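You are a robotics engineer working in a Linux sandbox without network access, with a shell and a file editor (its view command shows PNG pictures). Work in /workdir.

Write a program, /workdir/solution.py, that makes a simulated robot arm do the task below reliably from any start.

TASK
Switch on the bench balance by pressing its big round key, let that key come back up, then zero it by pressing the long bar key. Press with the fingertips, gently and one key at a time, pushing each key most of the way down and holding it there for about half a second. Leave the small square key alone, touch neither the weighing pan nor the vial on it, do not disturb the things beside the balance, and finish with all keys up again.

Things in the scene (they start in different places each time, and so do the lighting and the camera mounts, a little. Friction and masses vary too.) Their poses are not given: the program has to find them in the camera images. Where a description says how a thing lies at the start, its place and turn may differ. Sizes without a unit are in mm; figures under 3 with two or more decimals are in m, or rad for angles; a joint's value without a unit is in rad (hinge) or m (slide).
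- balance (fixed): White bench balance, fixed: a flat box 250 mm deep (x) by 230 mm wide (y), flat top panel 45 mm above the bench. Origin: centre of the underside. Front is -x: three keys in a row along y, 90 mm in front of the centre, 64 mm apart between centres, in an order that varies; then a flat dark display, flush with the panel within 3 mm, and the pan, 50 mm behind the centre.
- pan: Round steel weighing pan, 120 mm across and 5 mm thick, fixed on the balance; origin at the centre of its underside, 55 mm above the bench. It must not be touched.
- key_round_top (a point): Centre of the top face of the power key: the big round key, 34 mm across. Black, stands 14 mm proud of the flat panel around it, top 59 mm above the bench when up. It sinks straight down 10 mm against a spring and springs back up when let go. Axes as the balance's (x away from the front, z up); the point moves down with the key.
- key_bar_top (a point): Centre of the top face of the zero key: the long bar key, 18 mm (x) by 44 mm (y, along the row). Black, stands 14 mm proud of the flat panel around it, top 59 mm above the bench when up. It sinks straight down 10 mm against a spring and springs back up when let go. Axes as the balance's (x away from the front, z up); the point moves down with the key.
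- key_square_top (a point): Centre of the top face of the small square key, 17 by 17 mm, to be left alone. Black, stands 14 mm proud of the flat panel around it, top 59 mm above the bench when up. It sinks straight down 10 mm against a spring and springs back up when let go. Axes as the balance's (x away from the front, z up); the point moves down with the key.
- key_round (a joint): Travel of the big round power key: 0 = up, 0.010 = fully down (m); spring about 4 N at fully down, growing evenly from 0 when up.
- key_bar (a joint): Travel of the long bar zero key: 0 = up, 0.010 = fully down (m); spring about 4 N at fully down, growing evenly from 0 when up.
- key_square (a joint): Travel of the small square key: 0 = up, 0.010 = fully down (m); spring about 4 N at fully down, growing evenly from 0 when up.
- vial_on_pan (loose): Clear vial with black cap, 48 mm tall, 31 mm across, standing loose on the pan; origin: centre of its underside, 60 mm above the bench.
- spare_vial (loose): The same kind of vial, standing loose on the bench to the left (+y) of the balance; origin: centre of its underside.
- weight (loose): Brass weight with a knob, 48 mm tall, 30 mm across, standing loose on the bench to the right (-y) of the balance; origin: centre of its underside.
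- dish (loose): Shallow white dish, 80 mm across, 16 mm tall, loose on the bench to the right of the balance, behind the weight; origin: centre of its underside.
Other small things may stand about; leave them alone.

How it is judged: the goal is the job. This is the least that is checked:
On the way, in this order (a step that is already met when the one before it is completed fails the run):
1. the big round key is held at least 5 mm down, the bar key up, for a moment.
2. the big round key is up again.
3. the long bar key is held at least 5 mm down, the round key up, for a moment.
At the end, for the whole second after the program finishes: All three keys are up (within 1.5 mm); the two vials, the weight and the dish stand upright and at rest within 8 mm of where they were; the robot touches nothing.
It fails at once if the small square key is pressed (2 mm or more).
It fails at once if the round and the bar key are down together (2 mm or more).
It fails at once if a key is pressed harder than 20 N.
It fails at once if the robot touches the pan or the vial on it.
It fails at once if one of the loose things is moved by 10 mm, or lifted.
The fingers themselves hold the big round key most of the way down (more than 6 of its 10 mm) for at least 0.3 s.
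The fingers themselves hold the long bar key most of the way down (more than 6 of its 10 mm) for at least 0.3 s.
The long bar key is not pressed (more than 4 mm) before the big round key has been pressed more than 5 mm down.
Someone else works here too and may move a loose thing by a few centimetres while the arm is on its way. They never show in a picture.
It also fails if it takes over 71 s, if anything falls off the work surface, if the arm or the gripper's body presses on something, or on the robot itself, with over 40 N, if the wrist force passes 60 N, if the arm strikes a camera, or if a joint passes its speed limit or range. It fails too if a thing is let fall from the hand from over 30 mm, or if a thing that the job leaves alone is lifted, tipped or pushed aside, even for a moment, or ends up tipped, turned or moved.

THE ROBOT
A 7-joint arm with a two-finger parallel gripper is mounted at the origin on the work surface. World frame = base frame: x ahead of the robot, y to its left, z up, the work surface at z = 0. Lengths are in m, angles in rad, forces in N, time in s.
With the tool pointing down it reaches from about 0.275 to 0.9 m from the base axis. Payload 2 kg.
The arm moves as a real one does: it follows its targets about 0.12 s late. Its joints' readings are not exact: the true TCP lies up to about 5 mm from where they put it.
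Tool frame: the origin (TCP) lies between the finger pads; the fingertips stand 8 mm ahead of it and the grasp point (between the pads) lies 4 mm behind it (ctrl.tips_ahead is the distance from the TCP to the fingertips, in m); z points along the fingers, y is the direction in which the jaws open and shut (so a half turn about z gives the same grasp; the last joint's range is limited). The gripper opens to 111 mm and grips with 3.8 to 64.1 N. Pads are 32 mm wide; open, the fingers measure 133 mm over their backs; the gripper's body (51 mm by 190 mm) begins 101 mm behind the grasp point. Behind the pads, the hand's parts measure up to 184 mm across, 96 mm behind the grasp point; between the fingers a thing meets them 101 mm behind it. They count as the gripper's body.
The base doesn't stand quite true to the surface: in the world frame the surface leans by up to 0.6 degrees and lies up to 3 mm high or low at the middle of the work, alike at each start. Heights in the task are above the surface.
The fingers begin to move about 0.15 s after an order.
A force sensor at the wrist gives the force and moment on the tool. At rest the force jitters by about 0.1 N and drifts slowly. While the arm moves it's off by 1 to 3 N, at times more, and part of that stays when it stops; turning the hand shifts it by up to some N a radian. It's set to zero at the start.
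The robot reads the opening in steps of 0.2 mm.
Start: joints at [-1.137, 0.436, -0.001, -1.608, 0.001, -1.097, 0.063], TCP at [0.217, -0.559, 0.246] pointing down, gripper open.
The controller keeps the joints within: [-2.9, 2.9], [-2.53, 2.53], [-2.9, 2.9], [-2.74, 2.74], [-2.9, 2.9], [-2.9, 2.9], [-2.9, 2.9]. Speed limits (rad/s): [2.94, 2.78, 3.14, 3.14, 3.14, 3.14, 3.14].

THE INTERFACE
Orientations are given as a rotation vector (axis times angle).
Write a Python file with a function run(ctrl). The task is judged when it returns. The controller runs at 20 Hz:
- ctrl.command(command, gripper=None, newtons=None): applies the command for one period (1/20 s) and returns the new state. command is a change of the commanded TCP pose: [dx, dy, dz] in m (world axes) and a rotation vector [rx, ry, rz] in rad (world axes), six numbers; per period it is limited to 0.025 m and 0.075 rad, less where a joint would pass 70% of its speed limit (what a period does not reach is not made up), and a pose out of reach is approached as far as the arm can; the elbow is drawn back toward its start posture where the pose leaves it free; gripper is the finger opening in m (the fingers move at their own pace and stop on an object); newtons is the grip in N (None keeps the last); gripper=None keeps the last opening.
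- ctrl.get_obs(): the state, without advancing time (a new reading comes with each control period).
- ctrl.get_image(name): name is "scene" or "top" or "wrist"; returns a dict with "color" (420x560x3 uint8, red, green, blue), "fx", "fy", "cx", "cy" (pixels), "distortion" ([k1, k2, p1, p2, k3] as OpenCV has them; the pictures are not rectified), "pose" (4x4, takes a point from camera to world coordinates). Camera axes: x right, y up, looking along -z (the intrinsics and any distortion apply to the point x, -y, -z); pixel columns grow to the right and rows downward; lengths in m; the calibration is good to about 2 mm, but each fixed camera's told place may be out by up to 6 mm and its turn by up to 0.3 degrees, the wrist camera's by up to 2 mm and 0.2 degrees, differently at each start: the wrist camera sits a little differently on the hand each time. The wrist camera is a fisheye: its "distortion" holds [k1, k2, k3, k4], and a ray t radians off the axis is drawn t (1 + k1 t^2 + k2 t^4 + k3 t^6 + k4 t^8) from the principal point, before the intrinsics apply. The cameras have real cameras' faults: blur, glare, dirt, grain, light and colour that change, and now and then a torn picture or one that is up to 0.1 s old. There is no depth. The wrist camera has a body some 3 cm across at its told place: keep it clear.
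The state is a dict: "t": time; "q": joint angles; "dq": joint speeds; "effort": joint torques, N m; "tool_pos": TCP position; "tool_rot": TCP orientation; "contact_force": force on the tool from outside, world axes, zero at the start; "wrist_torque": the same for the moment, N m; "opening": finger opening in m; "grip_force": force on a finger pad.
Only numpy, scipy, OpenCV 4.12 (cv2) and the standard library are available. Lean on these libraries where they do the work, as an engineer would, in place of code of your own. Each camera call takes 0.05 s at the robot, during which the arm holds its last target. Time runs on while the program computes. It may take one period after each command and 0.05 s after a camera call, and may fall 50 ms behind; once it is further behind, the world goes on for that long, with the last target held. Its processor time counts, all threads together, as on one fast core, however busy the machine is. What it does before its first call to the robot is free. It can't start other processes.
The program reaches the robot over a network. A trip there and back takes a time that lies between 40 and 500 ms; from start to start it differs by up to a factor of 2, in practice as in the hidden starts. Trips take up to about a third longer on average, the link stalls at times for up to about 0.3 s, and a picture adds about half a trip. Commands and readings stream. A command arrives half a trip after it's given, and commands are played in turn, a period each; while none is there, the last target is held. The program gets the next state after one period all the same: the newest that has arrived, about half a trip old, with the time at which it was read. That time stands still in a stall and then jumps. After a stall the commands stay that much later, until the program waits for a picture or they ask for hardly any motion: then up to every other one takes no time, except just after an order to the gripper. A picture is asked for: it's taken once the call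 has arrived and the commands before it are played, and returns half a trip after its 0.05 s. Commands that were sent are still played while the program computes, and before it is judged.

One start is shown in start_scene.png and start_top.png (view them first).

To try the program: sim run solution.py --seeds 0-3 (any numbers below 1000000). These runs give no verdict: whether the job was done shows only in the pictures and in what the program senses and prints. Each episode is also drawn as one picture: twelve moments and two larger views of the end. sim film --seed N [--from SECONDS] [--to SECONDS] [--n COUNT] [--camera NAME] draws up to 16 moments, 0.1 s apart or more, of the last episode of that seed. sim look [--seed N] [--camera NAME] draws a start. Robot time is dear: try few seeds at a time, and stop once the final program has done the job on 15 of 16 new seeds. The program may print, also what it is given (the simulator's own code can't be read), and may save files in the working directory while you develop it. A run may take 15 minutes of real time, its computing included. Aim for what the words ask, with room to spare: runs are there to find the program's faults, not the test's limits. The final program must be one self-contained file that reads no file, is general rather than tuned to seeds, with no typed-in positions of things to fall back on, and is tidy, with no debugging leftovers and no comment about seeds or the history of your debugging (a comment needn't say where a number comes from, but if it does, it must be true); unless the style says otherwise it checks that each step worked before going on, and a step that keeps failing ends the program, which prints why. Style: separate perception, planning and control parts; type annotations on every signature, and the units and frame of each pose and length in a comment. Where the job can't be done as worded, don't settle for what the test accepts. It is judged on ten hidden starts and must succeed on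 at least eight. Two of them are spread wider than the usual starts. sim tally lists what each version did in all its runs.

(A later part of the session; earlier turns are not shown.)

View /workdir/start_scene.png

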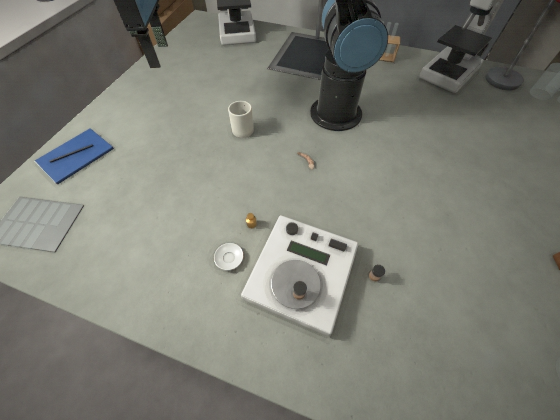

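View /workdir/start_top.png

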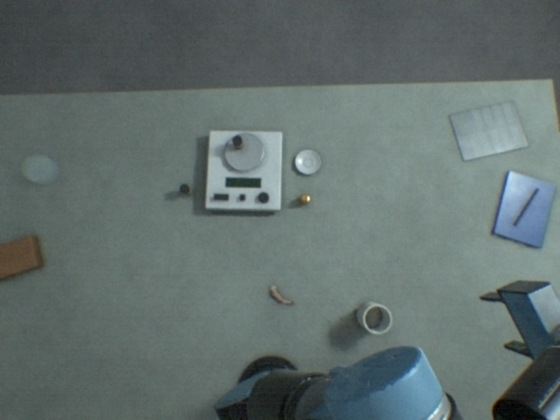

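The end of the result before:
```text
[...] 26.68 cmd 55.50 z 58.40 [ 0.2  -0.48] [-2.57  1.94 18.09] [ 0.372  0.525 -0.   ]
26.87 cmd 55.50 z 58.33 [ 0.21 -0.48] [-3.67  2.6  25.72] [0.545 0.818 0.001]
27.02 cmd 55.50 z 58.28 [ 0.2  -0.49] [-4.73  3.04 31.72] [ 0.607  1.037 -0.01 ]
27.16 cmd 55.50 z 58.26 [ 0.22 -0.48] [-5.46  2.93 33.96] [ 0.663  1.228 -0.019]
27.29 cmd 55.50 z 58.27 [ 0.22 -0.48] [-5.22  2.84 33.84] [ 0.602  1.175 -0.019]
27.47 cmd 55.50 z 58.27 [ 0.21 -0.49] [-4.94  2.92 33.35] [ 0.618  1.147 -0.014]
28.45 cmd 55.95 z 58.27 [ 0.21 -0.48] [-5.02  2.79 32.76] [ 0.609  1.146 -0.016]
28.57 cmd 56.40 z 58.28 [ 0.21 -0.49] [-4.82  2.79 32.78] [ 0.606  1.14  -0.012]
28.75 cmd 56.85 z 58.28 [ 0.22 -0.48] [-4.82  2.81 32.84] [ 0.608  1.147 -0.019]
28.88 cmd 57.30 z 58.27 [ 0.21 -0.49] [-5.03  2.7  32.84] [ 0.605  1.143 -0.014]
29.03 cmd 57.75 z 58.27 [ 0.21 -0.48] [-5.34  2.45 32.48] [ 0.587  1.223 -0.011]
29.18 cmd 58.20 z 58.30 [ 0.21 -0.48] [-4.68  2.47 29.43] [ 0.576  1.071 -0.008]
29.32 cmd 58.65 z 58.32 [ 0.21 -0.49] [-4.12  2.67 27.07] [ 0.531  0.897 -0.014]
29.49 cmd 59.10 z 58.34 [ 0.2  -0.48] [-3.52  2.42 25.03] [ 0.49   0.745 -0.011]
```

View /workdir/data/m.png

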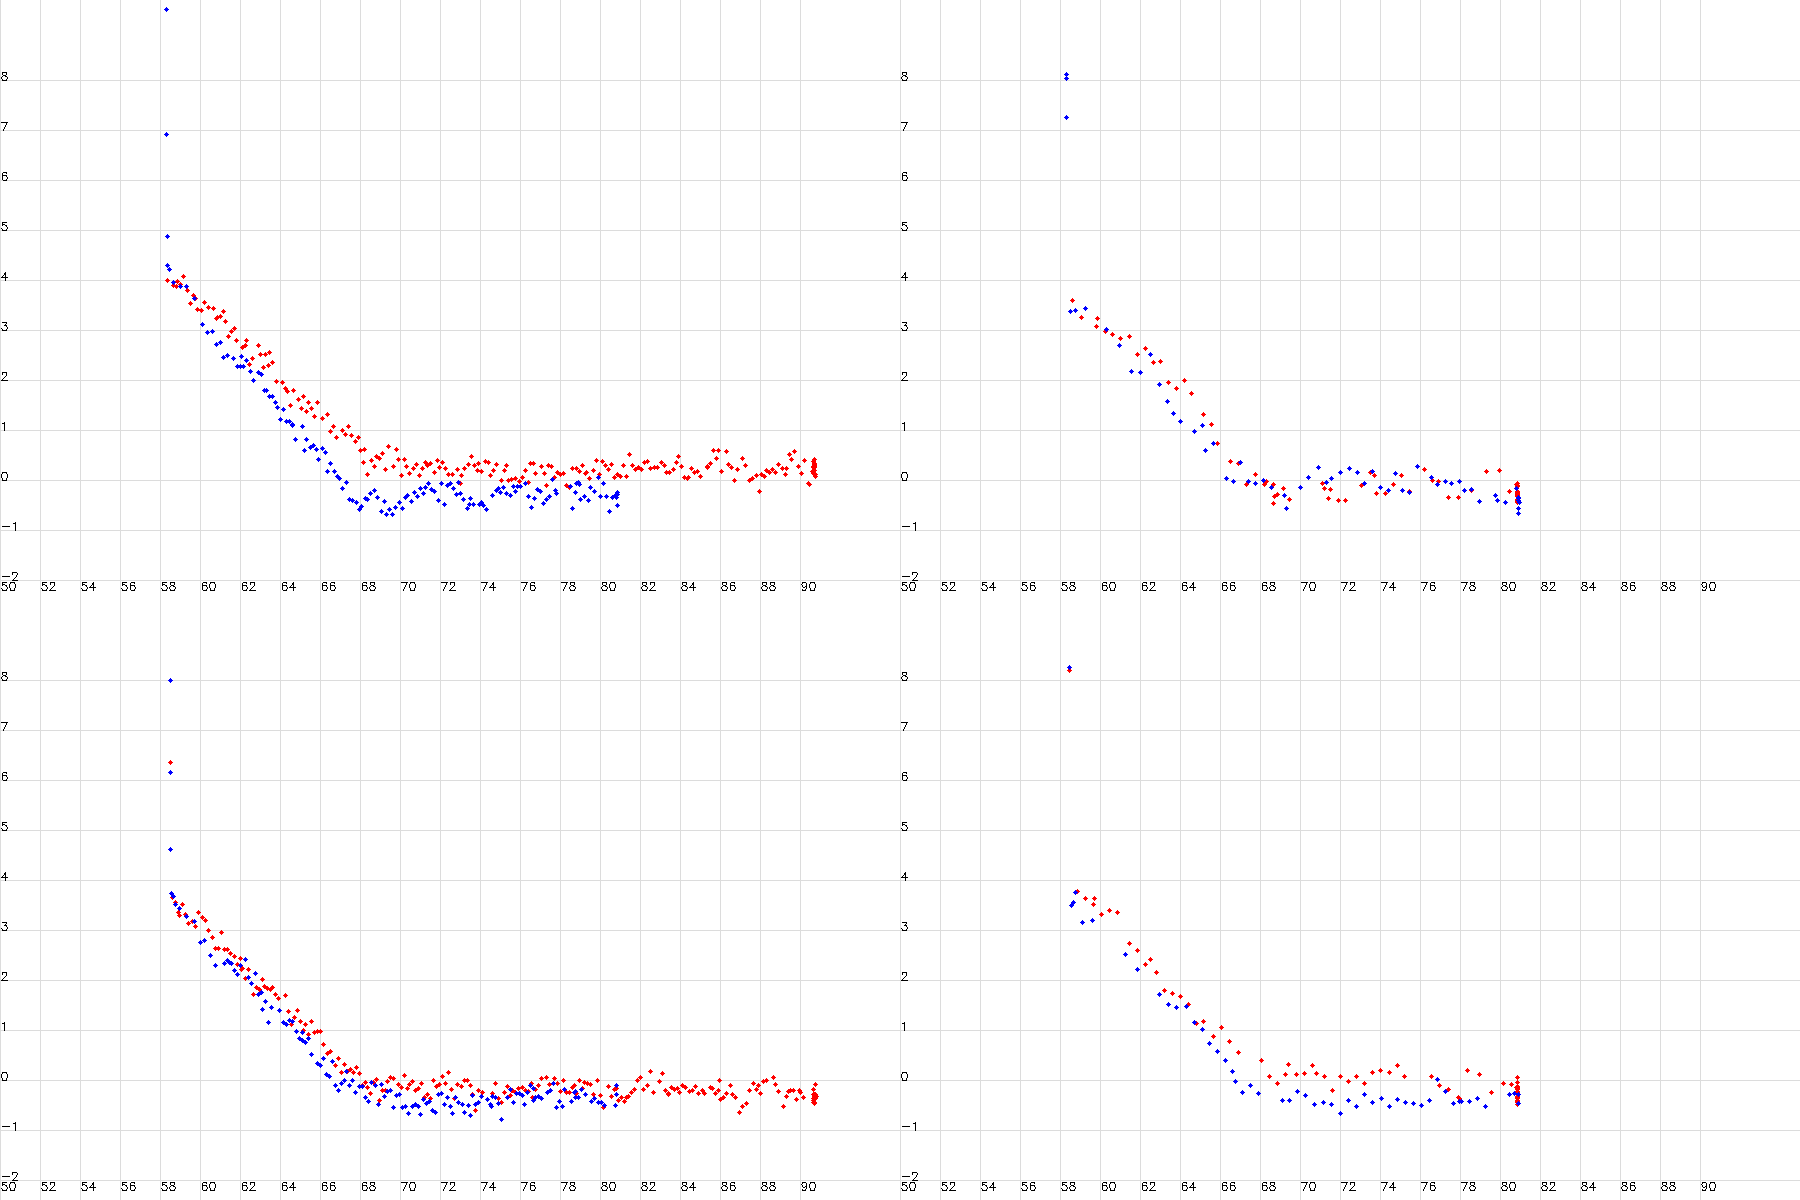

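```bash
cd /workdir; cat > solution.py <<'E'
"""Switch a bench balance on (round key), then zero it (bar key).

The fixed cameras find the balance, the wrist camera refines its pose and tells
the keys apart, and the wrist force finds the top of each key, from which the
stroke is measured so that it ends short of the key's hard stop.

Units are m, rad, N and s throughout. Frames:
  world    the robot's base frame, z up.
  balance  origin at the centre of the underside, keys towards -x, z up.
"""
from __future__ import annotations

import itertools
from dataclasses import dataclass
from typing import Any, Callable

import cv2
import numpy as np
from scipy.ndimage import map_coordinates
from scipy.optimize import minimize
from scipy.spatial.transform import Rotation

# The balance: m, balance frame. Sizes are (x, y).
PANEL_SIZE = (0.250, 0.230)
PANEL_Z = 0.045
DISPLAY_SIZE = (0.032, 0.110)  # measured in the camera pictures
DISPLAY_X = -0.042  # measured in the camera pictures
PAN_X = 0.050
PAN_RADIUS = 0.060
KEY_ROW_X = -0.090
KEY_SLOTS_Y = (-0.064, 0.0, 0.064)
KEY_TOP_Z = 0.059
KEY_SIZES = {"round": (0.034, 0.034), "bar": (0.018, 0.044), "square": (0.017, 0.017)}
KEY_STIFFNESS = 400.0  # N/m


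class StepFailed(Exception):
    """A step did not work; the message says why."""


@dataclass(frozen=True)
class Balance:
    """Where the balance stands and, once known, the order of its keys."""

    origin: np.ndarray  # m, world
    yaw: float  # rad, about world z
    order: tuple[str, ...] = ()  # key names, one for each of KEY_SLOTS_Y

    def to_world(self, points: np.ndarray) -> np.ndarray:
        """Points in the balance frame (m) -> world (m)."""
        return Rotation.from_euler("z", self.yaw).apply(points) + self.origin

    def key_top(self, name: str) -> np.ndarray:
        """Centre of a key's top face when up (m, world)."""
        return self.to_world(np.array([KEY_ROW_X, KEY_SLOTS_Y[self.order.index(name)], KEY_TOP_Z]))


# ------------------------------------------------------------------ perception

SEARCH_CELL = 0.004  # m, pixel size of the plan views
TEMPLATE_REACH = 0.180  # m, half the side of the balance's plan-view template
WORK_AREA = ((0.25, 0.90), (-0.50, 0.50))  # m, world x and y: in reach, ahead of the robot
MIN_MATCH = 0.35  # least correlation of the template with the plan views
MIN_KEY_OUTLINE = 0.35  # least edge strength (0..1) along each key's outline
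MIN_ORDER_MARGIN = 0.08  # least lead in edge strength of the best key order over the next


class Picture:
    """A camera picture with its calibration."""

    def __init__(self, image: dict[str, Any], fisheye: bool) -> None:
        self.grey = cv2.cvtColor(image["color"], cv2.COLOR_RGB2GRAY).astype(np.float32)
        # In log brightness a key's edge is as strong in shadow as in light.
        self.log_grey = np.log(cv2.GaussianBlur(self.grey, (0, 0), 0.7) + 10.0)
        self.pose = np.asarray(image["pose"])  # 4x4, camera -> world, m
        self._matrix = np.array(
            [[image["fx"], 0.0, image["cx"]], [0.0, image["fy"], image["cy"]], [0.0, 0.0, 1.0]])
        self._distortion = np.asarray(image["distortion"], float)
        self._project = cv2.fisheye.projectPoints if fisheye else cv2.projectPoints

    def sample(self, layer: np.ndarray, points: np.ndarray) -> np.ndarray:
        """Values of an image layer where the points (n x 3, m, world) are seen."""
        local = (points - self.pose[:3, 3]) @ self.pose[:3, :3] * [1.0, -1.0, -1.0]
        pixels = self._project(local[None], np.zeros(3), np.zeros(3), self._matrix, self._distortion)[0]
        return map_coordinates(layer, pixels.reshape(-1, 2).T[::-1], order=1, mode="nearest")


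def band_pass(plan: np.ndarray) -> np.ndarray:
    """Remove grain and uneven lighting from a plan view."""
    return cv2.GaussianBlur(plan, (0, 0), 1.0) - cv2.GaussianBlur(plan, (0, 0), 5.0)


def plan_template(yaw: float) -> np.ndarray:
    """The balance from above at a yaw (rad, world); rows run along world x, columns along y."""
    fine = SEARCH_CELL / 2
    axis = np.arange(-TEMPLATE_REACH + fine / 2, TEMPLATE_REACH, fine)
    dx, dy = np.meshgrid(axis, axis, indexing="ij")
    x = np.cos(yaw) * dx + np.sin(yaw) * dy  # m, balance frame
    y = np.cos(yaw) * dy - np.sin(yaw) * dx
    shade = np.full(x.shape, 0.55, np.float32)
    shade[(abs(x) < PANEL_SIZE[0] / 2) & (abs(y) < PANEL_SIZE[1] / 2)] = 1.0
    shade[np.hypot(x - PAN_X, y) < PAN_RADIUS] = 0.65
    shade[(abs(x - DISPLAY_X) < DISPLAY_SIZE[0] / 2) & (abs(y) < DISPLAY_SIZE[1] / 2)] = 0.2
    mean_key = np.mean(list(KEY_SIZES.values()), axis=0)
    for slot_y in KEY_SLOTS_Y:
        shade[(abs(x - KEY_ROW_X) < mean_key[0] / 2) & (abs(y - slot_y) < mean_key[1] / 2)] = 0.2
    return cv2.resize(shade, None, fx=0.5, fy=0.5, interpolation=cv2.INTER_AREA)


def search_balance(pictures: list[Picture], area: Any, yaws: np.ndarray) -> Balance:
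    """Find the balance roughly by matching its template in plan views of the pictures.

    area: the x and y ranges of its origin (m, world); yaws: the turns to try (rad, world).
    """
    xs, ys = (np.arange(low - TEMPLATE_REACH, high + TEMPLATE_REACH, SEARCH_CELL) for low, high in area)
    grid = np.stack(np.meshgrid(xs, ys, [(PANEL_Z + KEY_TOP_Z) / 2], indexing="ij"), -1).reshape(-1, 3)
    plans = [band_pass(p.sample(p.grey, grid).reshape(len(xs), len(ys))) for p in pictures]
    centre = TEMPLATE_REACH - SEARCH_CELL / 2  # m, from the template's first pixel
    candidates = []
    for yaw in yaws:
        template = band_pass(plan_template(yaw))
        match = np.mean([cv2.matchTemplate(p, template, cv2.TM_CCOEFF_NORMED) for p in plans], axis=0)
        _, peak, _, (column, row) = cv2.minMaxLoc(match)
        candidates.append((peak, xs[row] + centre, ys[column] + centre, yaw))
    peak, x, y, yaw = max(candidates)
    if peak < MIN_MATCH:
        raise StepFailed(f"nothing looks like the balance (best match {peak:.2f})")
    return Balance(np.array([x, y, 0.0]), float(yaw))


def outline(centre: tuple[float, float, float], size: tuple[float, float],
            is_round: bool = False) -> np.ndarray:
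    """Points on a level rectangle or circle with their outward normals.

    centre, size: m, balance frame. Returns 2 x n x 3: points (m) and unit normals, balance frame.
    """
    count = 40
    half = np.array([size[0] / 2, size[1] / 2, 0.0])
    if is_round:
        angles = np.linspace(0.0, 2 * np.pi, count, endpoint=False)
        normals = np.column_stack([np.cos(angles), np.sin(angles), np.zeros(count)])
        return np.stack([centre + normals * half, normals])
    normals = np.repeat([[1.0, 0, 0], [0, 1.0, 0], [-1.0, 0, 0], [0, -1.0, 0]], count // 4, axis=0)
    along = np.tile(np.linspace(-0.8, 0.8, count // 4), 4)[:, None] * np.cross([0, 0, 1.0], normals)
    return np.stack([centre + (normals + along) * half, normals])


def key_silhouette(name: str, slot_y: float, eye: np.ndarray) -> np.ndarray:
    """A key's outline (as outline() gives it) seen from eye; slot_y, eye: m, balance frame."""
    points, normals = outline((KEY_ROW_X, slot_y, KEY_TOP_Z), KEY_SIZES[name], name == "round")
    faces_eye = np.sum(normals * (eye - points), axis=1) > 0
    points[faces_eye, 2] = PANEL_Z  # a visible side is black down to the panel
    return np.stack([points, normals])


def balance_outlines(balance: Balance, picture: Picture) -> np.ndarray:
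    """Outlines of the three keys, the display and the panel in the picture.

    Returns 2 x 5 x n x 3: points (m) and unit normals from dark to bright, balance frame.
    """
    eye = Rotation.from_euler("z", -balance.yaw).apply(picture.pose[:3, 3] - balance.origin)
    keys = [key_silhouette(name, y, eye) for name, y in zip(balance.order, KEY_SLOTS_Y)]
    display = outline((DISPLAY_X, 0.0, PANEL_Z), DISPLAY_SIZE)
    panel = outline((0.0, 0.0, PANEL_Z), PANEL_SIZE)
    panel[1] *= -1.0
    return np.stack([*keys, display, panel], axis=1)


def edge_strengths(balance: Balance, picture: Picture, outlines: np.ndarray, reach: float) -> np.ndarray:
    """How clearly (-1..1) the picture brightens across each outline, looking reach (m) to each side."""
    points, normals = outlines
    probes = np.stack([points + reach * normals, points - reach * normals])  # m, balance frame
    seen = picture.sample(picture.log_grey, balance.to_world(probes.reshape(-1, 3)))
    bright, dark = seen.reshape(probes.shape[:-1])
    return np.tanh(1.5 * (bright - dark)).mean(axis=1)


def fit_outlines(start: Balance, picture: Picture, reach: float) -> Balance:
    """Shift and turn the balance until its outlines lie on edges within about reach (m)."""
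    outlines = balance_outlines(start, picture)
    scale = reach * np.array([1.0, 1.0, 2.0, 10.0])  # m, m, m, rad (world) per unit step

    def moved(step: np.ndarray) -> Balance:
        change = step * scale
        return Balance(start.origin + change[:3], start.yaw + change[3], start.order)

    def cost(step: np.ndarray) -> float:
        return -float(edge_strengths(moved(step), picture, outlines, reach).mean())

    options = {"initial_simplex": np.vstack([np.zeros(4), np.eye(4)]), "xatol": 0.03, "fatol": 1e-3}
    return moved(minimize(cost, np.zeros(4), method="Nelder-Mead", options=options).x)


def read_panel(picture: Picture, rough: Balance) -> Balance:
    """The balance's exact pose and its key order from a close picture."""
    wide, narrow = 0.003, 0.0015  # m, reach of the edge probes
    area = [(c - 0.04, c + 0.04) for c in rough.origin[:2]]
    found = search_balance([picture], area, rough.yaw + np.radians(np.arange(-8, 9, 2)))
    fits = []
    for order in itertools.permutations(KEY_SIZES):
        fit = Balance(found.origin, found.yaw, order)
        for reach in (wide, narrow):
            fit = fit_outlines(fit, picture, reach)
        fits.append((edge_strengths(fit, picture, balance_outlines(fit, picture), narrow)[:3], fit))
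    fits.sort(key=lambda entry: -entry[0].mean())
    (strengths, best), (next_strengths, _) = fits[:2]
    if strengths.min() < MIN_KEY_OUTLINE:
        raise StepFailed(f"a key is not clear in the picture (edge strength {strengths.min():.2f})")
    if strengths.mean() - next_strengths.mean() < MIN_ORDER_MARGIN:
        raise StepFailed("the keys cannot be told apart")
    return best


def agree(first: Balance, second: Balance) -> bool:
    """Whether two readings put the same keys in the same places."""
    tolerance = 0.004  # m
    return first.order == second.order and all(
        np.linalg.norm(first.key_top(name) - second.key_top(name)) < tolerance for name in KEY_SIZES)


@dataclass(frozen=True)
class Touch:
    """A key as the wrist force shows it."""

    top_z: float  # m, world: TCP height at which the fingertips meet the key
    free_force: float  # N, world z: the sensor's reading with nothing touched


def fit_spring(heights: np.ndarray, forces: np.ndarray) -> Touch:
    """Fit 'level, then rising as a key's spring does' to TCP heights (m) and z forces (N), world."""
    tops = np.arange(heights.min(), heights.max() + 1e-4, 1e-4)
    rest = forces - KEY_STIFFNESS * np.maximum(tops[:, None] - heights, 0.0)
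    best = np.argmin(rest.var(axis=1))
    return Touch(float(tops[best]), float(rest[best].mean()))


# -------------------------------------------------------------------- planning

KEY_SEQUENCE = ("round", "bar")
FINGER_GAP = 0.002  # m: nearly shut, so that both fingertips rest on one key
TRAVEL_Z = 0.24  # m, world: TCP height on the way to and from the balance
CROSSING_CLEARANCE = 0.035  # m, fingertips above the key tops when moving sideways
HOVER_CLEARANCE = 0.009  # m, fingertips above a key's seen top where feeling for it starts
SEARCH_DEPTH = 0.010  # m, lowest the fingertips feel below a key's seen top: short of the panel
FEEL_DEPTH = 0.0045  # m, key travel over which its spring is felt
PRESS_DEPTH = 0.0081  # m, key travel of a press
HOLD_TIME = 0.5  # s
# TCP positions (m, balance frame) from which the wrist camera sees the keys clear of the fingers.
VIEWPOINTS = ((-0.135, 0.0, 0.125), (-0.125, 0.02, 0.115), (-0.125, -0.03, 0.125),
              (-0.110, 0.0, 0.160), (-0.150, 0.04, 0.130))


def tool_rotation(balance: Balance) -> Rotation:
    """Tool -> world: fingers down, jaws along the key row, the wrist camera over the display."""
    return Rotation.from_euler("xz", [np.pi, balance.yaw])


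def above_key(balance: Balance, name: str, clearance: float, tips_ahead: float) -> np.ndarray:
    """TCP position (m, world) with the fingertips clearance (m) above a key's top."""
    return balance.key_top(name) + [0.0, 0.0, clearance + tips_ahead]


def eased_fractions(periods: int) -> np.ndarray:
    """Share of a move done after each period, starting and ending smoothly."""
    return (1.0 - np.cos(np.linspace(0.0, np.pi, periods + 1)[1:])) / 2.0


def path_round_base(start: np.ndarray, goal: np.ndarray, fractions: np.ndarray) -> np.ndarray:
    """Points (n x 3, m, world) from start to goal on an arc that keeps its distance from the base."""
    ends = np.array([[np.hypot(p[0], p[1]), np.arctan2(p[1], p[0]), p[2]] for p in (start, goal)])
    radius, bearing, z = (ends[0] + fractions[:, None] * (ends[1] - ends[0])).T
    return np.column_stack([radius * np.cos(bearing), radius * np.sin(bearing), z])


# --------------------------------------------------------------------- control

PERIOD = 0.05  # s
TRAVEL_SPEED = 0.20  # m/s, mean
NEAR_SPEED = 0.07  # m/s, mean, close to the balance
STROKE_SPEED = 0.009  # m/s, mean, pushing a key down and letting it up
FEEL_SPEED = 0.003  # m/s: slow enough for the force sensor to read true
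TURN_SPEED = 0.5  # rad/s, mean
MAX_KEY_FORCE = 7.0  # N, more than any key's spring gives
TIME_LIMIT = 64.0  # s, leaves time to withdraw


class Arm:
    """Turns TCP goals into the controller's relative commands and records the readings."""

    def __init__(self, ctrl: Any) -> None:
        self.ctrl = ctrl
        self.state = ctrl.get_obs()
        self.readings: list[tuple[float, float, float]] = []  # time s, TCP z m, force z N; world
        self._anchor()

    def _anchor(self) -> None:
        """Count further commands from the measured pose, which cancels the arm's sag."""
        self.position = np.array(self.state["tool_pos"])  # m, world: commanded TCP
        self.rotation = Rotation.from_rotvec(self.state["tool_rot"])  # commanded, tool -> world

    def step(self, position: np.ndarray, rotation: Rotation, opening: float | None = None) -> None:
        """Command a TCP pose (m, world), and perhaps a finger opening (m), for one period."""
        turn = (rotation * self.rotation.inv()).as_rotvec()
        previous_time = self.state["t"]
        self.state = self.ctrl.command(np.concatenate([position - self.position, turn]), gripper=opening)
        self.position, self.rotation = position, rotation
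        if self.state["t"] > previous_time:
            self.readings.append((self.state["t"], self.state["tool_pos"][2], self.state["contact_force"][2]))

    def hold(self, seconds: float) -> None:
        """Keep the commanded pose."""
        for _ in range(round(seconds / PERIOD)):
            self.step(self.position, self.rotation)

    def glide(self, goal: np.ndarray, rotation: Rotation, speed: float) -> None:
        """Send a smooth move to a TCP pose (m, world) at a mean speed (m/s), without waiting for it."""
        start, start_rotation = self.position, self.rotation
        turn = (rotation * start_rotation.inv()).as_rotvec()
        seconds = max(np.linalg.norm(goal - start) / speed, np.linalg.norm(turn) / TURN_SPEED, 0.3)
        fractions = eased_fractions(round(seconds / PERIOD))
        for point, fraction in zip(path_round_base(start, goal, fractions), fractions):
            self.step(point, Rotation.from_rotvec(turn * fraction) * start_rotation)

    def glide_to_height(self, z: float, speed: float) -> None:
        """Send a vertical move to a TCP height (m, world) at a mean speed (m/s)."""
        self.glide(np.append(self.position[:2], z), self.rotation, speed)

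    def settle(self) -> None:
        """Wait until the readings, which come late, show the arm at rest at its goal."""
        recent: dict[float, np.ndarray] = {}  # time s -> TCP m, world
        for _ in range(round(3.0 / PERIOD)):
            self.hold(PERIOD)
            recent[self.state["t"]] = self.state["tool_pos"]
            last = np.array(list(recent.values())[-6:])
            still = len(last) == 6 and np.ptp(last, axis=0).max() < 0.00015
            if still and np.linalg.norm(last[-1] - self.position) < 0.003:
                self._anchor()
                return
        miss = np.linalg.norm(self.state["tool_pos"] - self.position)
        self._anchor()
        raise StepFailed(f"the arm did not come to rest at its goal ({miss * 1e3:.1f} mm off)")

    def readings_since(self, first: int) -> np.ndarray:
        """Rows of times (s), TCP heights (m) and z forces (N), world, from reading number first on."""
        return np.array(self.readings[first:]).T


def retry(arm: Arm, what: str, attempts: int, action: Callable[[], Any]) -> Any:
    """Run a step until it works; give up after the attempts, or when time runs out."""
    for _ in range(attempts):
        if arm.state["t"] > TIME_LIMIT - 12.0:
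            raise StepFailed(f"no time is left to {what}")
        try:
            return action()
        except StepFailed as failure:
            print(f"Attempt to {what} failed: {failure}")
    raise StepFailed(f"could not {what} in {attempts} attempts")


def locate_balance(arm: Arm) -> Balance:
    """The balance's rough pose from the two fixed cameras."""
    pictures = [Picture(arm.ctrl.get_image(name), fisheye=False) for name in ("top", "scene")]
    return search_balance(pictures, WORK_AREA, np.radians(np.arange(-90, 91, 3)))


def approach_balance(arm: Arm, rough: Balance) -> None:
    """Shut the fingers and cross the bench, high up, to above the first viewpoint."""
    arm.step(arm.position, arm.rotation, opening=FINGER_GAP)
    over_view = np.append(rough.to_world(np.array(VIEWPOINTS[0]))[:2], TRAVEL_Z)  # m, world
    arm.glide(over_view, tool_rotation(rough), TRAVEL_SPEED)
    arm.settle()
    if arm.state["opening"] > FINGER_GAP + 0.003:
        raise StepFailed("the fingers did not shut")


def inspect_balance(arm: Arm, rough: Balance) -> Balance:
    """Look at the keys from one viewpoint after another until two readings agree."""
    readings: list[Balance] = []
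    for viewpoint in VIEWPOINTS:
        arm.glide(rough.to_world(np.array(viewpoint)), tool_rotation(rough), NEAR_SPEED)
        arm.settle()
        try:
            new = read_panel(Picture(arm.ctrl.get_image("wrist"), fisheye=True), rough)
        except StepFailed as failure:
            print(f"Wrist picture not used: {failure}")
            continue
        for old in readings:
            if agree(old, new):
                return Balance((old.origin + new.origin) / 2, (old.yaw + new.yaw) / 2, new.order)
        readings.append(new)
    raise StepFailed("no two wrist pictures agree on the keys")


def feel_key(arm: Arm, lowest_z: float) -> Touch:
    """Creep down until the key is FEEL_DEPTH down, but not below TCP height lowest_z (m, world).

    The command never goes more than FEEL_DEPTH below the top as fitted so far, which in free
    air is the last height read. So late readings cannot carry the key on to its hard stop.
    """
    first = len(arm.readings)
    arm.hold(0.2)
    periods_there = 0
    for _ in range(round(10.0 / PERIOD)):
        arm.hold(PERIOD) if len(arm.readings) == first else None
    raise StepFailed("x")
E
python3 - <<'E'
s=open('/workdir/solution.py').read()
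i=s.index('    first = len(arm.readings)\n    arm.hold(0.2)')
s=s[:i]+'''    first = len(arm.readings) - 1
    periods_there = 0
    for _ in range(round(10.0 / PERIOD)):
        _, heights, forces = arm.readings_since(first)
        near = heights < heights[-1] + FEEL_DEPTH + 0.007  # older readings only add drift
        touch = fit_spring(heights[near], forces[near])
        if forces[-1] - touch.free_force > MAX_KEY_FORCE:
            raise StepFailed("the fingertips met something hard")
        periods_there = periods_there + 1 if touch.top_z - heights[-1] > FEEL_DEPTH - 0.0007 else 0
        if periods_there * PERIOD >= 0.4:
            return touch
        floor = max(touch.top_z - FEEL_DEPTH, lowest_z)
        z = np.clip(floor, arm.position[2] - FEEL_SPEED * PERIOD, arm.position[2])
        arm.step(np.append(arm.position[:2], z), arm.rotation)
    raise StepFailed("no key's spring was felt")


def press_key(arm: Arm, balance: Balance, name: str) -> None:
    """Feel for a key, push it down, hold it, let it up, and check all that in the readings."""
    tips_ahead = arm.ctrl.tips_ahead
    crossing = above_key(balance, name, CROSSING_CLEARANCE, tips_ahead)
    hover = above_key(balance, name, HOVER_CLEARANCE, tips_ahead)
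    for goal in (crossing, hover):
        arm.glide(goal, tool_rotation(balance), NEAR_SPEED)
    arm.settle()
    try:
        touch = feel_key(arm, above_key(balance, name, -SEARCH_DEPTH, tips_ahead)[2])
        first = len(arm.readings)
        arm.glide_to_height(touch.top_z - PRESS_DEPTH, STROKE_SPEED)
        arm.hold(HOLD_TIME)
        arm.glide_to_height(touch.top_z + 0.007, STROKE_SPEED)
        arm.settle()
        stroke = arm.readings_since(first)
    finally:
        arm.glide_to_height(crossing[2], NEAR_SPEED)
    print(f"{name.capitalize()} key: {check_stroke(touch, *stroke)}")


def check_stroke(touch: Touch, times: np.ndarray, heights: np.ndarray, forces: np.ndarray) -> str:
    """Describe a press from its readings (s; TCP z m, force z N, world), or fail if it fell short."""
    depths = touch.top_z - heights
    down = depths > 0.0065
    held = float(np.ptp(times[down])) if down.any() else 0.0
    if held < 0.3:
        raise StepFailed(f"the key was down for only {held:.2f} s")
    force = float(np.median(forces[down])) - touch.free_force
    if force < KEY_STIFFNESS * 0.0055:
        raise StepFailed(f"the key pushed back with only {force:.1f} N")
    # A key that comes back up keeps pushing on the fingertips as far as its top.
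    rising = slice(np.flatnonzero(down)[-1], None)
    lag = touch.top_z - fit_spring(heights[rising], forces[rising]).top_z
    if lag > PRESS_DEPTH / 2:
        raise StepFailed(f"the key stayed {lag * 1e3:.1f} mm down")
    return (f"pushed {depths.max() * 1e3:.1f} mm with {force:.1f} N, "
            f"most of the way down for {held:.2f} s, and up again")


def run(ctrl: Any) -> None:
    """Do the task, or stop clear of the balance and say why."""
    arm = Arm(ctrl)
    try:
        rough = retry(arm, "find the balance", 3, lambda: locate_balance(arm))
        approach_balance(arm, rough)
        balance = inspect_balance(arm, rough)
        for name in KEY_SEQUENCE:
            retry(arm, f"press the {name} key", 2, lambda: press_key(arm, balance, name))
        print("Done: the balance is switched on and zeroed.")
    except StepFailed as failure:
        print(f"Stopped: {failure}")
    arm.glide_to_height(TRAVEL_Z, TRAVEL_SPEED / 2)
    arm.hold(0.5)
'''
open('/workdir/solution.py','w').write(s)
E
cat > off.py <<'E'
import pickle,glob,numpy as np,cv2,time,itertools
from solution import *
def detail(p,rough):
    b=read_panel(p,rough);out=[]
    for o in itertools.permutations(KEY_SIZES):
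        f=Balance(b.origin,b.yaw,o);f=fit_outlines(fit_outlines(f,p,.003),p,.0015);out.append(edge_strengths(f,p,balance_outlines(f,p),.0015))
    out.sort(key=lambda e:-e[:3].mean());return b,out[0],out[0][:3].mean()-out[1][:3].mean()
if __name__=='__main__':
  for f in sorted(glob.glob('data/e_*')):
    D=pickle.load(open(f,'rb'));t=time.time()
    r=search_balance([Picture(i,False) for i in D['fixed']],WORK_AREA,np.radians(np.arange(-90,91,3)));print(r,time.time()-t)
    for im in D['ims'][:2]:
        p=Picture(im,True);t=time.time();read_panel(p,r);t=time.time()-t;b,s,m=detail(p,r);print(b,s.round(2),round(m,2),t,b.key_top('bar')*1e3)
    a=np.array([(o['tool_pos'][2],o['contact_force'][2]) for tag,p,o in D['log'] if tag=='slow']);a=a[:np.argmax(a[:,0]<.064)];a=a[a[:,0]<.0755];print(fit_spring(*a.T))
E
python3 off.py
```

```text
Balance(origin=array([ 0.564, -0.03 ,  0.   ]), yaw=-0.3141592653589793, order=()) 0.5209074020385742
Balance(origin=array([ 0.57106765, -0.03802489, -0.00122625]), yaw=np.float64(-0.3435559852628598), order=('square', 'bar', 'round')) [0.55 0.57 0.52 0.68 0.4 ] 0.21 0.34267258644104004 [486.3269908   -7.70952311  57.77375128]
Balance(origin=array([ 0.57093227, -0.03776531, -0.00107549]), yaw=np.float64(-0.34351817399888757), order=('square', 'bar', 'round')) [0.59 0.62 0.57 0.72 0.39] 0.22 0.21560883522033691 [486.1904713   -7.45314799  57.92450505]
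Touch(top_z=0.06861570594232161, free_force=0.2604512086856916)
Balance(origin=array([0.56, 0.13, 0.  ]), yaw=0.6283185307179586, order=()) 0.3900012969970703
Balance(origin=array([0.56286271, 0.12921458, 0.00077592]), yaw=np.float64(0.6262459744329405), order=('bar', 'square', 'round')) [0.49 0.54 0.52 0.69 0.38] 0.21 0.16461706161499023 [527.45255972  24.60998162  59.77592414]
Balance(origin=array([5.62709151e-01, 1.29372197e-01, 5.50936901e-04]), yaw=np.float64(0.6262748719114772), order=('bar', 'square', 'round')) [0.53 0.63 0.62 0.73 0.35] 0.25 0.17772841453552246 [527.30202573  24.7665779   59.5509369 ]
Touch(top_z=0.06839100179487861, free_force=-0.15976895476258898)
```

```bash
cd /workdir; sed -i 's/^HOVER_CLEARANCE = 0.009/HOVER_CLEARANCE = 0.010/' solution.py
cat > hook.txt <<'E'

_run=run
def run(ctrl):
    import pickle,time
    D={'ims':[],'fixed':[],'log':[],'touch':[]}
    class P:
        tips_ahead=ctrl.tips_ahead
        def get_obs(s): return ctrl.get_obs()
        def command(s,c,**k):
            o=ctrl.command(c,**k);D['log'].append((c,o));return o
        def get_image(s,n):
            i=ctrl.get_image(n);D['ims' if n=='wrist' else 'fixed'].append(i);return i
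    global feel_key
    fk=feel_key
    def feel_key(arm,lo):
        t=fk(arm,lo);print('touch',t,'touch-vision mm',round((t.top_z-lo-SEARCH_DEPTH)*1e3,1),arm.state['t']);D['touch'].append(t);return t
    try:_run(P())
    finally:
        f='data/d_%d.pkl'%(time.time()*1000%1e9);print(f);pickle.dump(D,open(f,'wb'))
E
cat solution.py hook.txt > dev.py; sim run dev.py --seeds 9,11,13,14 || sim run dev.py --seeds 11-14
```

```text
seed 9: ran (38.1 s, 0.38 s of it while the program computed)
  peaks (forces smoothed over 0.04 s; joint_speed as a share of its limit): {'wrist_N': 4.06, 'joint_speed': 0.17}
  printed:
    touch Touch(top_z=0.0691383569002894, free_force=-0.15756108189086984) touch-vision mm 1.0 19.0083
    Round key: pushed 8.4 mm with 3.1 N, most of the way down for 1.04 s, and up again
    touch Touch(top_z=0.06857317995380141, free_force=-0.10587478805772232) touch-vision mm 0.4 30.9333
    Bar key: pushed 8.5 mm with 3.0 N, most of the way down for 1.08 s, and up again
    Done: the balance is switched on and zeroed.
    data/d_215122431.pkl
seed 11: ran (39.53 s, 0.34 s of it while the program computed)
  peaks (forces smoothed over 0.04 s; joint_speed as a share of its limit): {'wrist_N': 3.97, 'joint_speed': 0.19}
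  printed:
    touch Touch(top_z=0.06824907379913855, free_force=0.129136988810718) touch-vision mm 1.6 20.3083
    Round key: pushed 8.3 mm with 3.4 N, most of the way down for 1.06 s, and up again
    touch Touch(top_z=0.06778830131607894, free_force=0.4829214032947441) touch-vision mm 1.2 32.325
    Bar key: pushed 8.5 mm with 3.2 N, most of the way down for 1.07 s, and up again
    Done: the balance is switched on and zeroed.
    data/d_215123081.pkl
seed 13: ran (40.13 s, 0.35 s of it while the program computed)
  peaks (forces smoothed over 0.04 s; joint_speed as a share of its limit): {'wrist_N': 3.48, 'joint_speed': 0.17}
  printed:
    touch Touch(top_z=0.06864619115299593, free_force=0.12389347655461057) touch-vision mm 0.0 20.75
    Round key: pushed 8.6 mm with 3.4 N, most of the way down for 1.15 s, and up again
    touch Touch(top_z=0.06930976198465734, free_force=-0.13993461185544068) touch-vision mm 0.7 32.9917
    Bar key: pushed 8.3 mm with 3.4 N, most of the way down for 1.01 s, and up again
    Done: the balance is switched on and zeroed.
    data/d_215121444.pkl
seed 14: ran (39.16 s, 0.4 s of it while the program computed)
  peaks (forces smoothed over 0.04 s; joint_speed as a share of its limit): {'wrist_N': 4.23, 'joint_speed': 0.14}
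  printed:
    touch Touch(top_z=0.0681967351533508, free_force=0.04773207113218608) touch-vision mm 0.2 19.925
    Round key: pushed 8.2 mm with 3.2 N, most of the way down for 0.98 s, and up again
    touch Touch(top_z=0.06881581707828192, free_force=0.001131359893612179) touch-vision mm 0.8 31.9083
    Bar key: pushed 8.4 mm with 3.0 N, most of the way down for 1.11 s, and up again
    Done: the balance is switched on and zeroed.
    data/d_215121138.pkl
seed 9 drawn, picture: /workdir/pics/film_7_9.png
seed 11 drawn, picture: /workdir/pics/film_7_11.png
seed 13 drawn, picture: /workdir/pics/film_7_13.png
seed 14 drawn, picture: /workdir/pics/film_7_14.png
4 run
```

View /workdir/pics/film_7_9.png

```bash
cd /workdir; cat > off2.py <<'E'
from off import *
rows=[]
for f in sorted(glob.glob('data/d_*')):
    D=pickle.load(open(f,'rb'));print(f)
    P=[Picture(i,False) for i in D['fixed']];Y=np.radians(np.arange(-90,91,3))
    r=search_balance(P,WORK_AREA,Y)
    for im in D['ims'][:2]:
        p=Picture(im,True);b,s,m=detail(p,r);print(b.order,s.round(2),round(m,2),((b.origin-r.origin)*1e3).round(1),round(np.degrees(b.yaw-r.yaw),1))
    v=cv2.resize(im['color'][60:260,180:380,::-1],None,fx=2,fy=2,interpolation=cv2.INTER_CUBIC)
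    pts=b.to_world(balance_outlines(b,p)[0].reshape(-1,3));gy,gx=np.mgrid[:420,:560].astype('f')
    for u,w in zip(p.sample(gx,pts),p.sample(gy,pts)):v[int((w-60+.5)*2),int((u-180+.5)*2)]=(0,0,255)
    g=np.full((400,1200,3),255,'u1')
    for c,o in D['log']:
        x=int((o['t']-14)*50);cv2.circle(g,(x,int(380-(o['tool_pos'][2]-.058)*1e4)),1,(255,0,0));cv2.circle(g,(x,int(300-o['contact_force'][2]*50)),1,(0,0,255))
    rows.append(np.hstack([v,g]))
cv2.imwrite('data/m.png',np.vstack(rows))
E
python3 off2.py; sim film --seed 9 --from 18 --to 33.5 --n 16 --camera wrist
```

View /workdir/data/m.png

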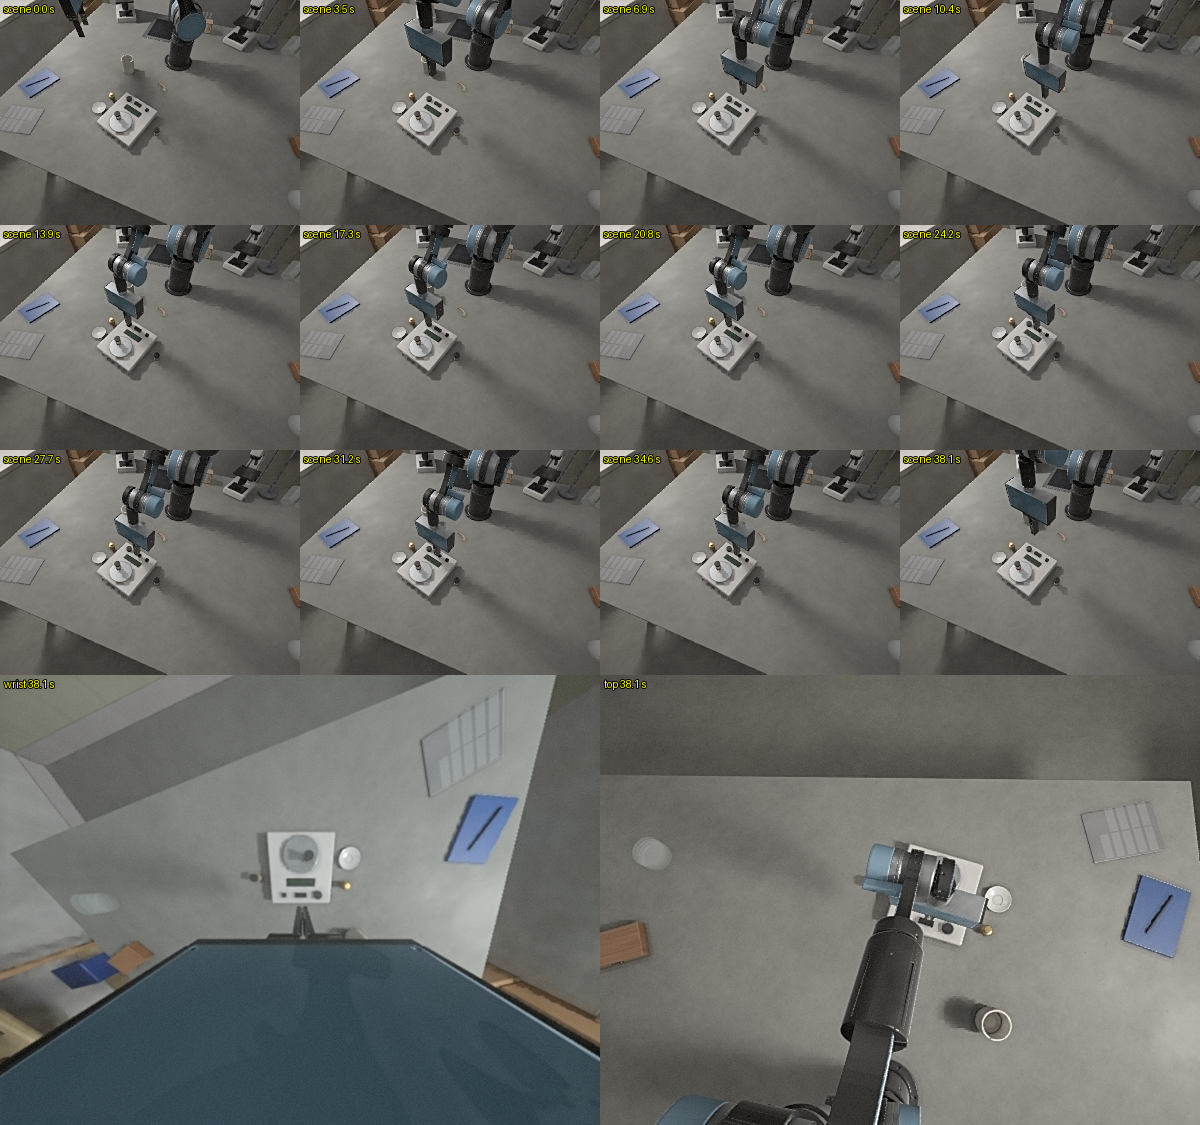

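```text
picture: /workdir/pics/part_0_9.png
Traceback (most recent call last):
  File "/workdir/off2.py", line 4, in <module>
    D=pickle.load(open(f,'rb'));print(f)
ModuleNotFoundError: No module named 'program'
```

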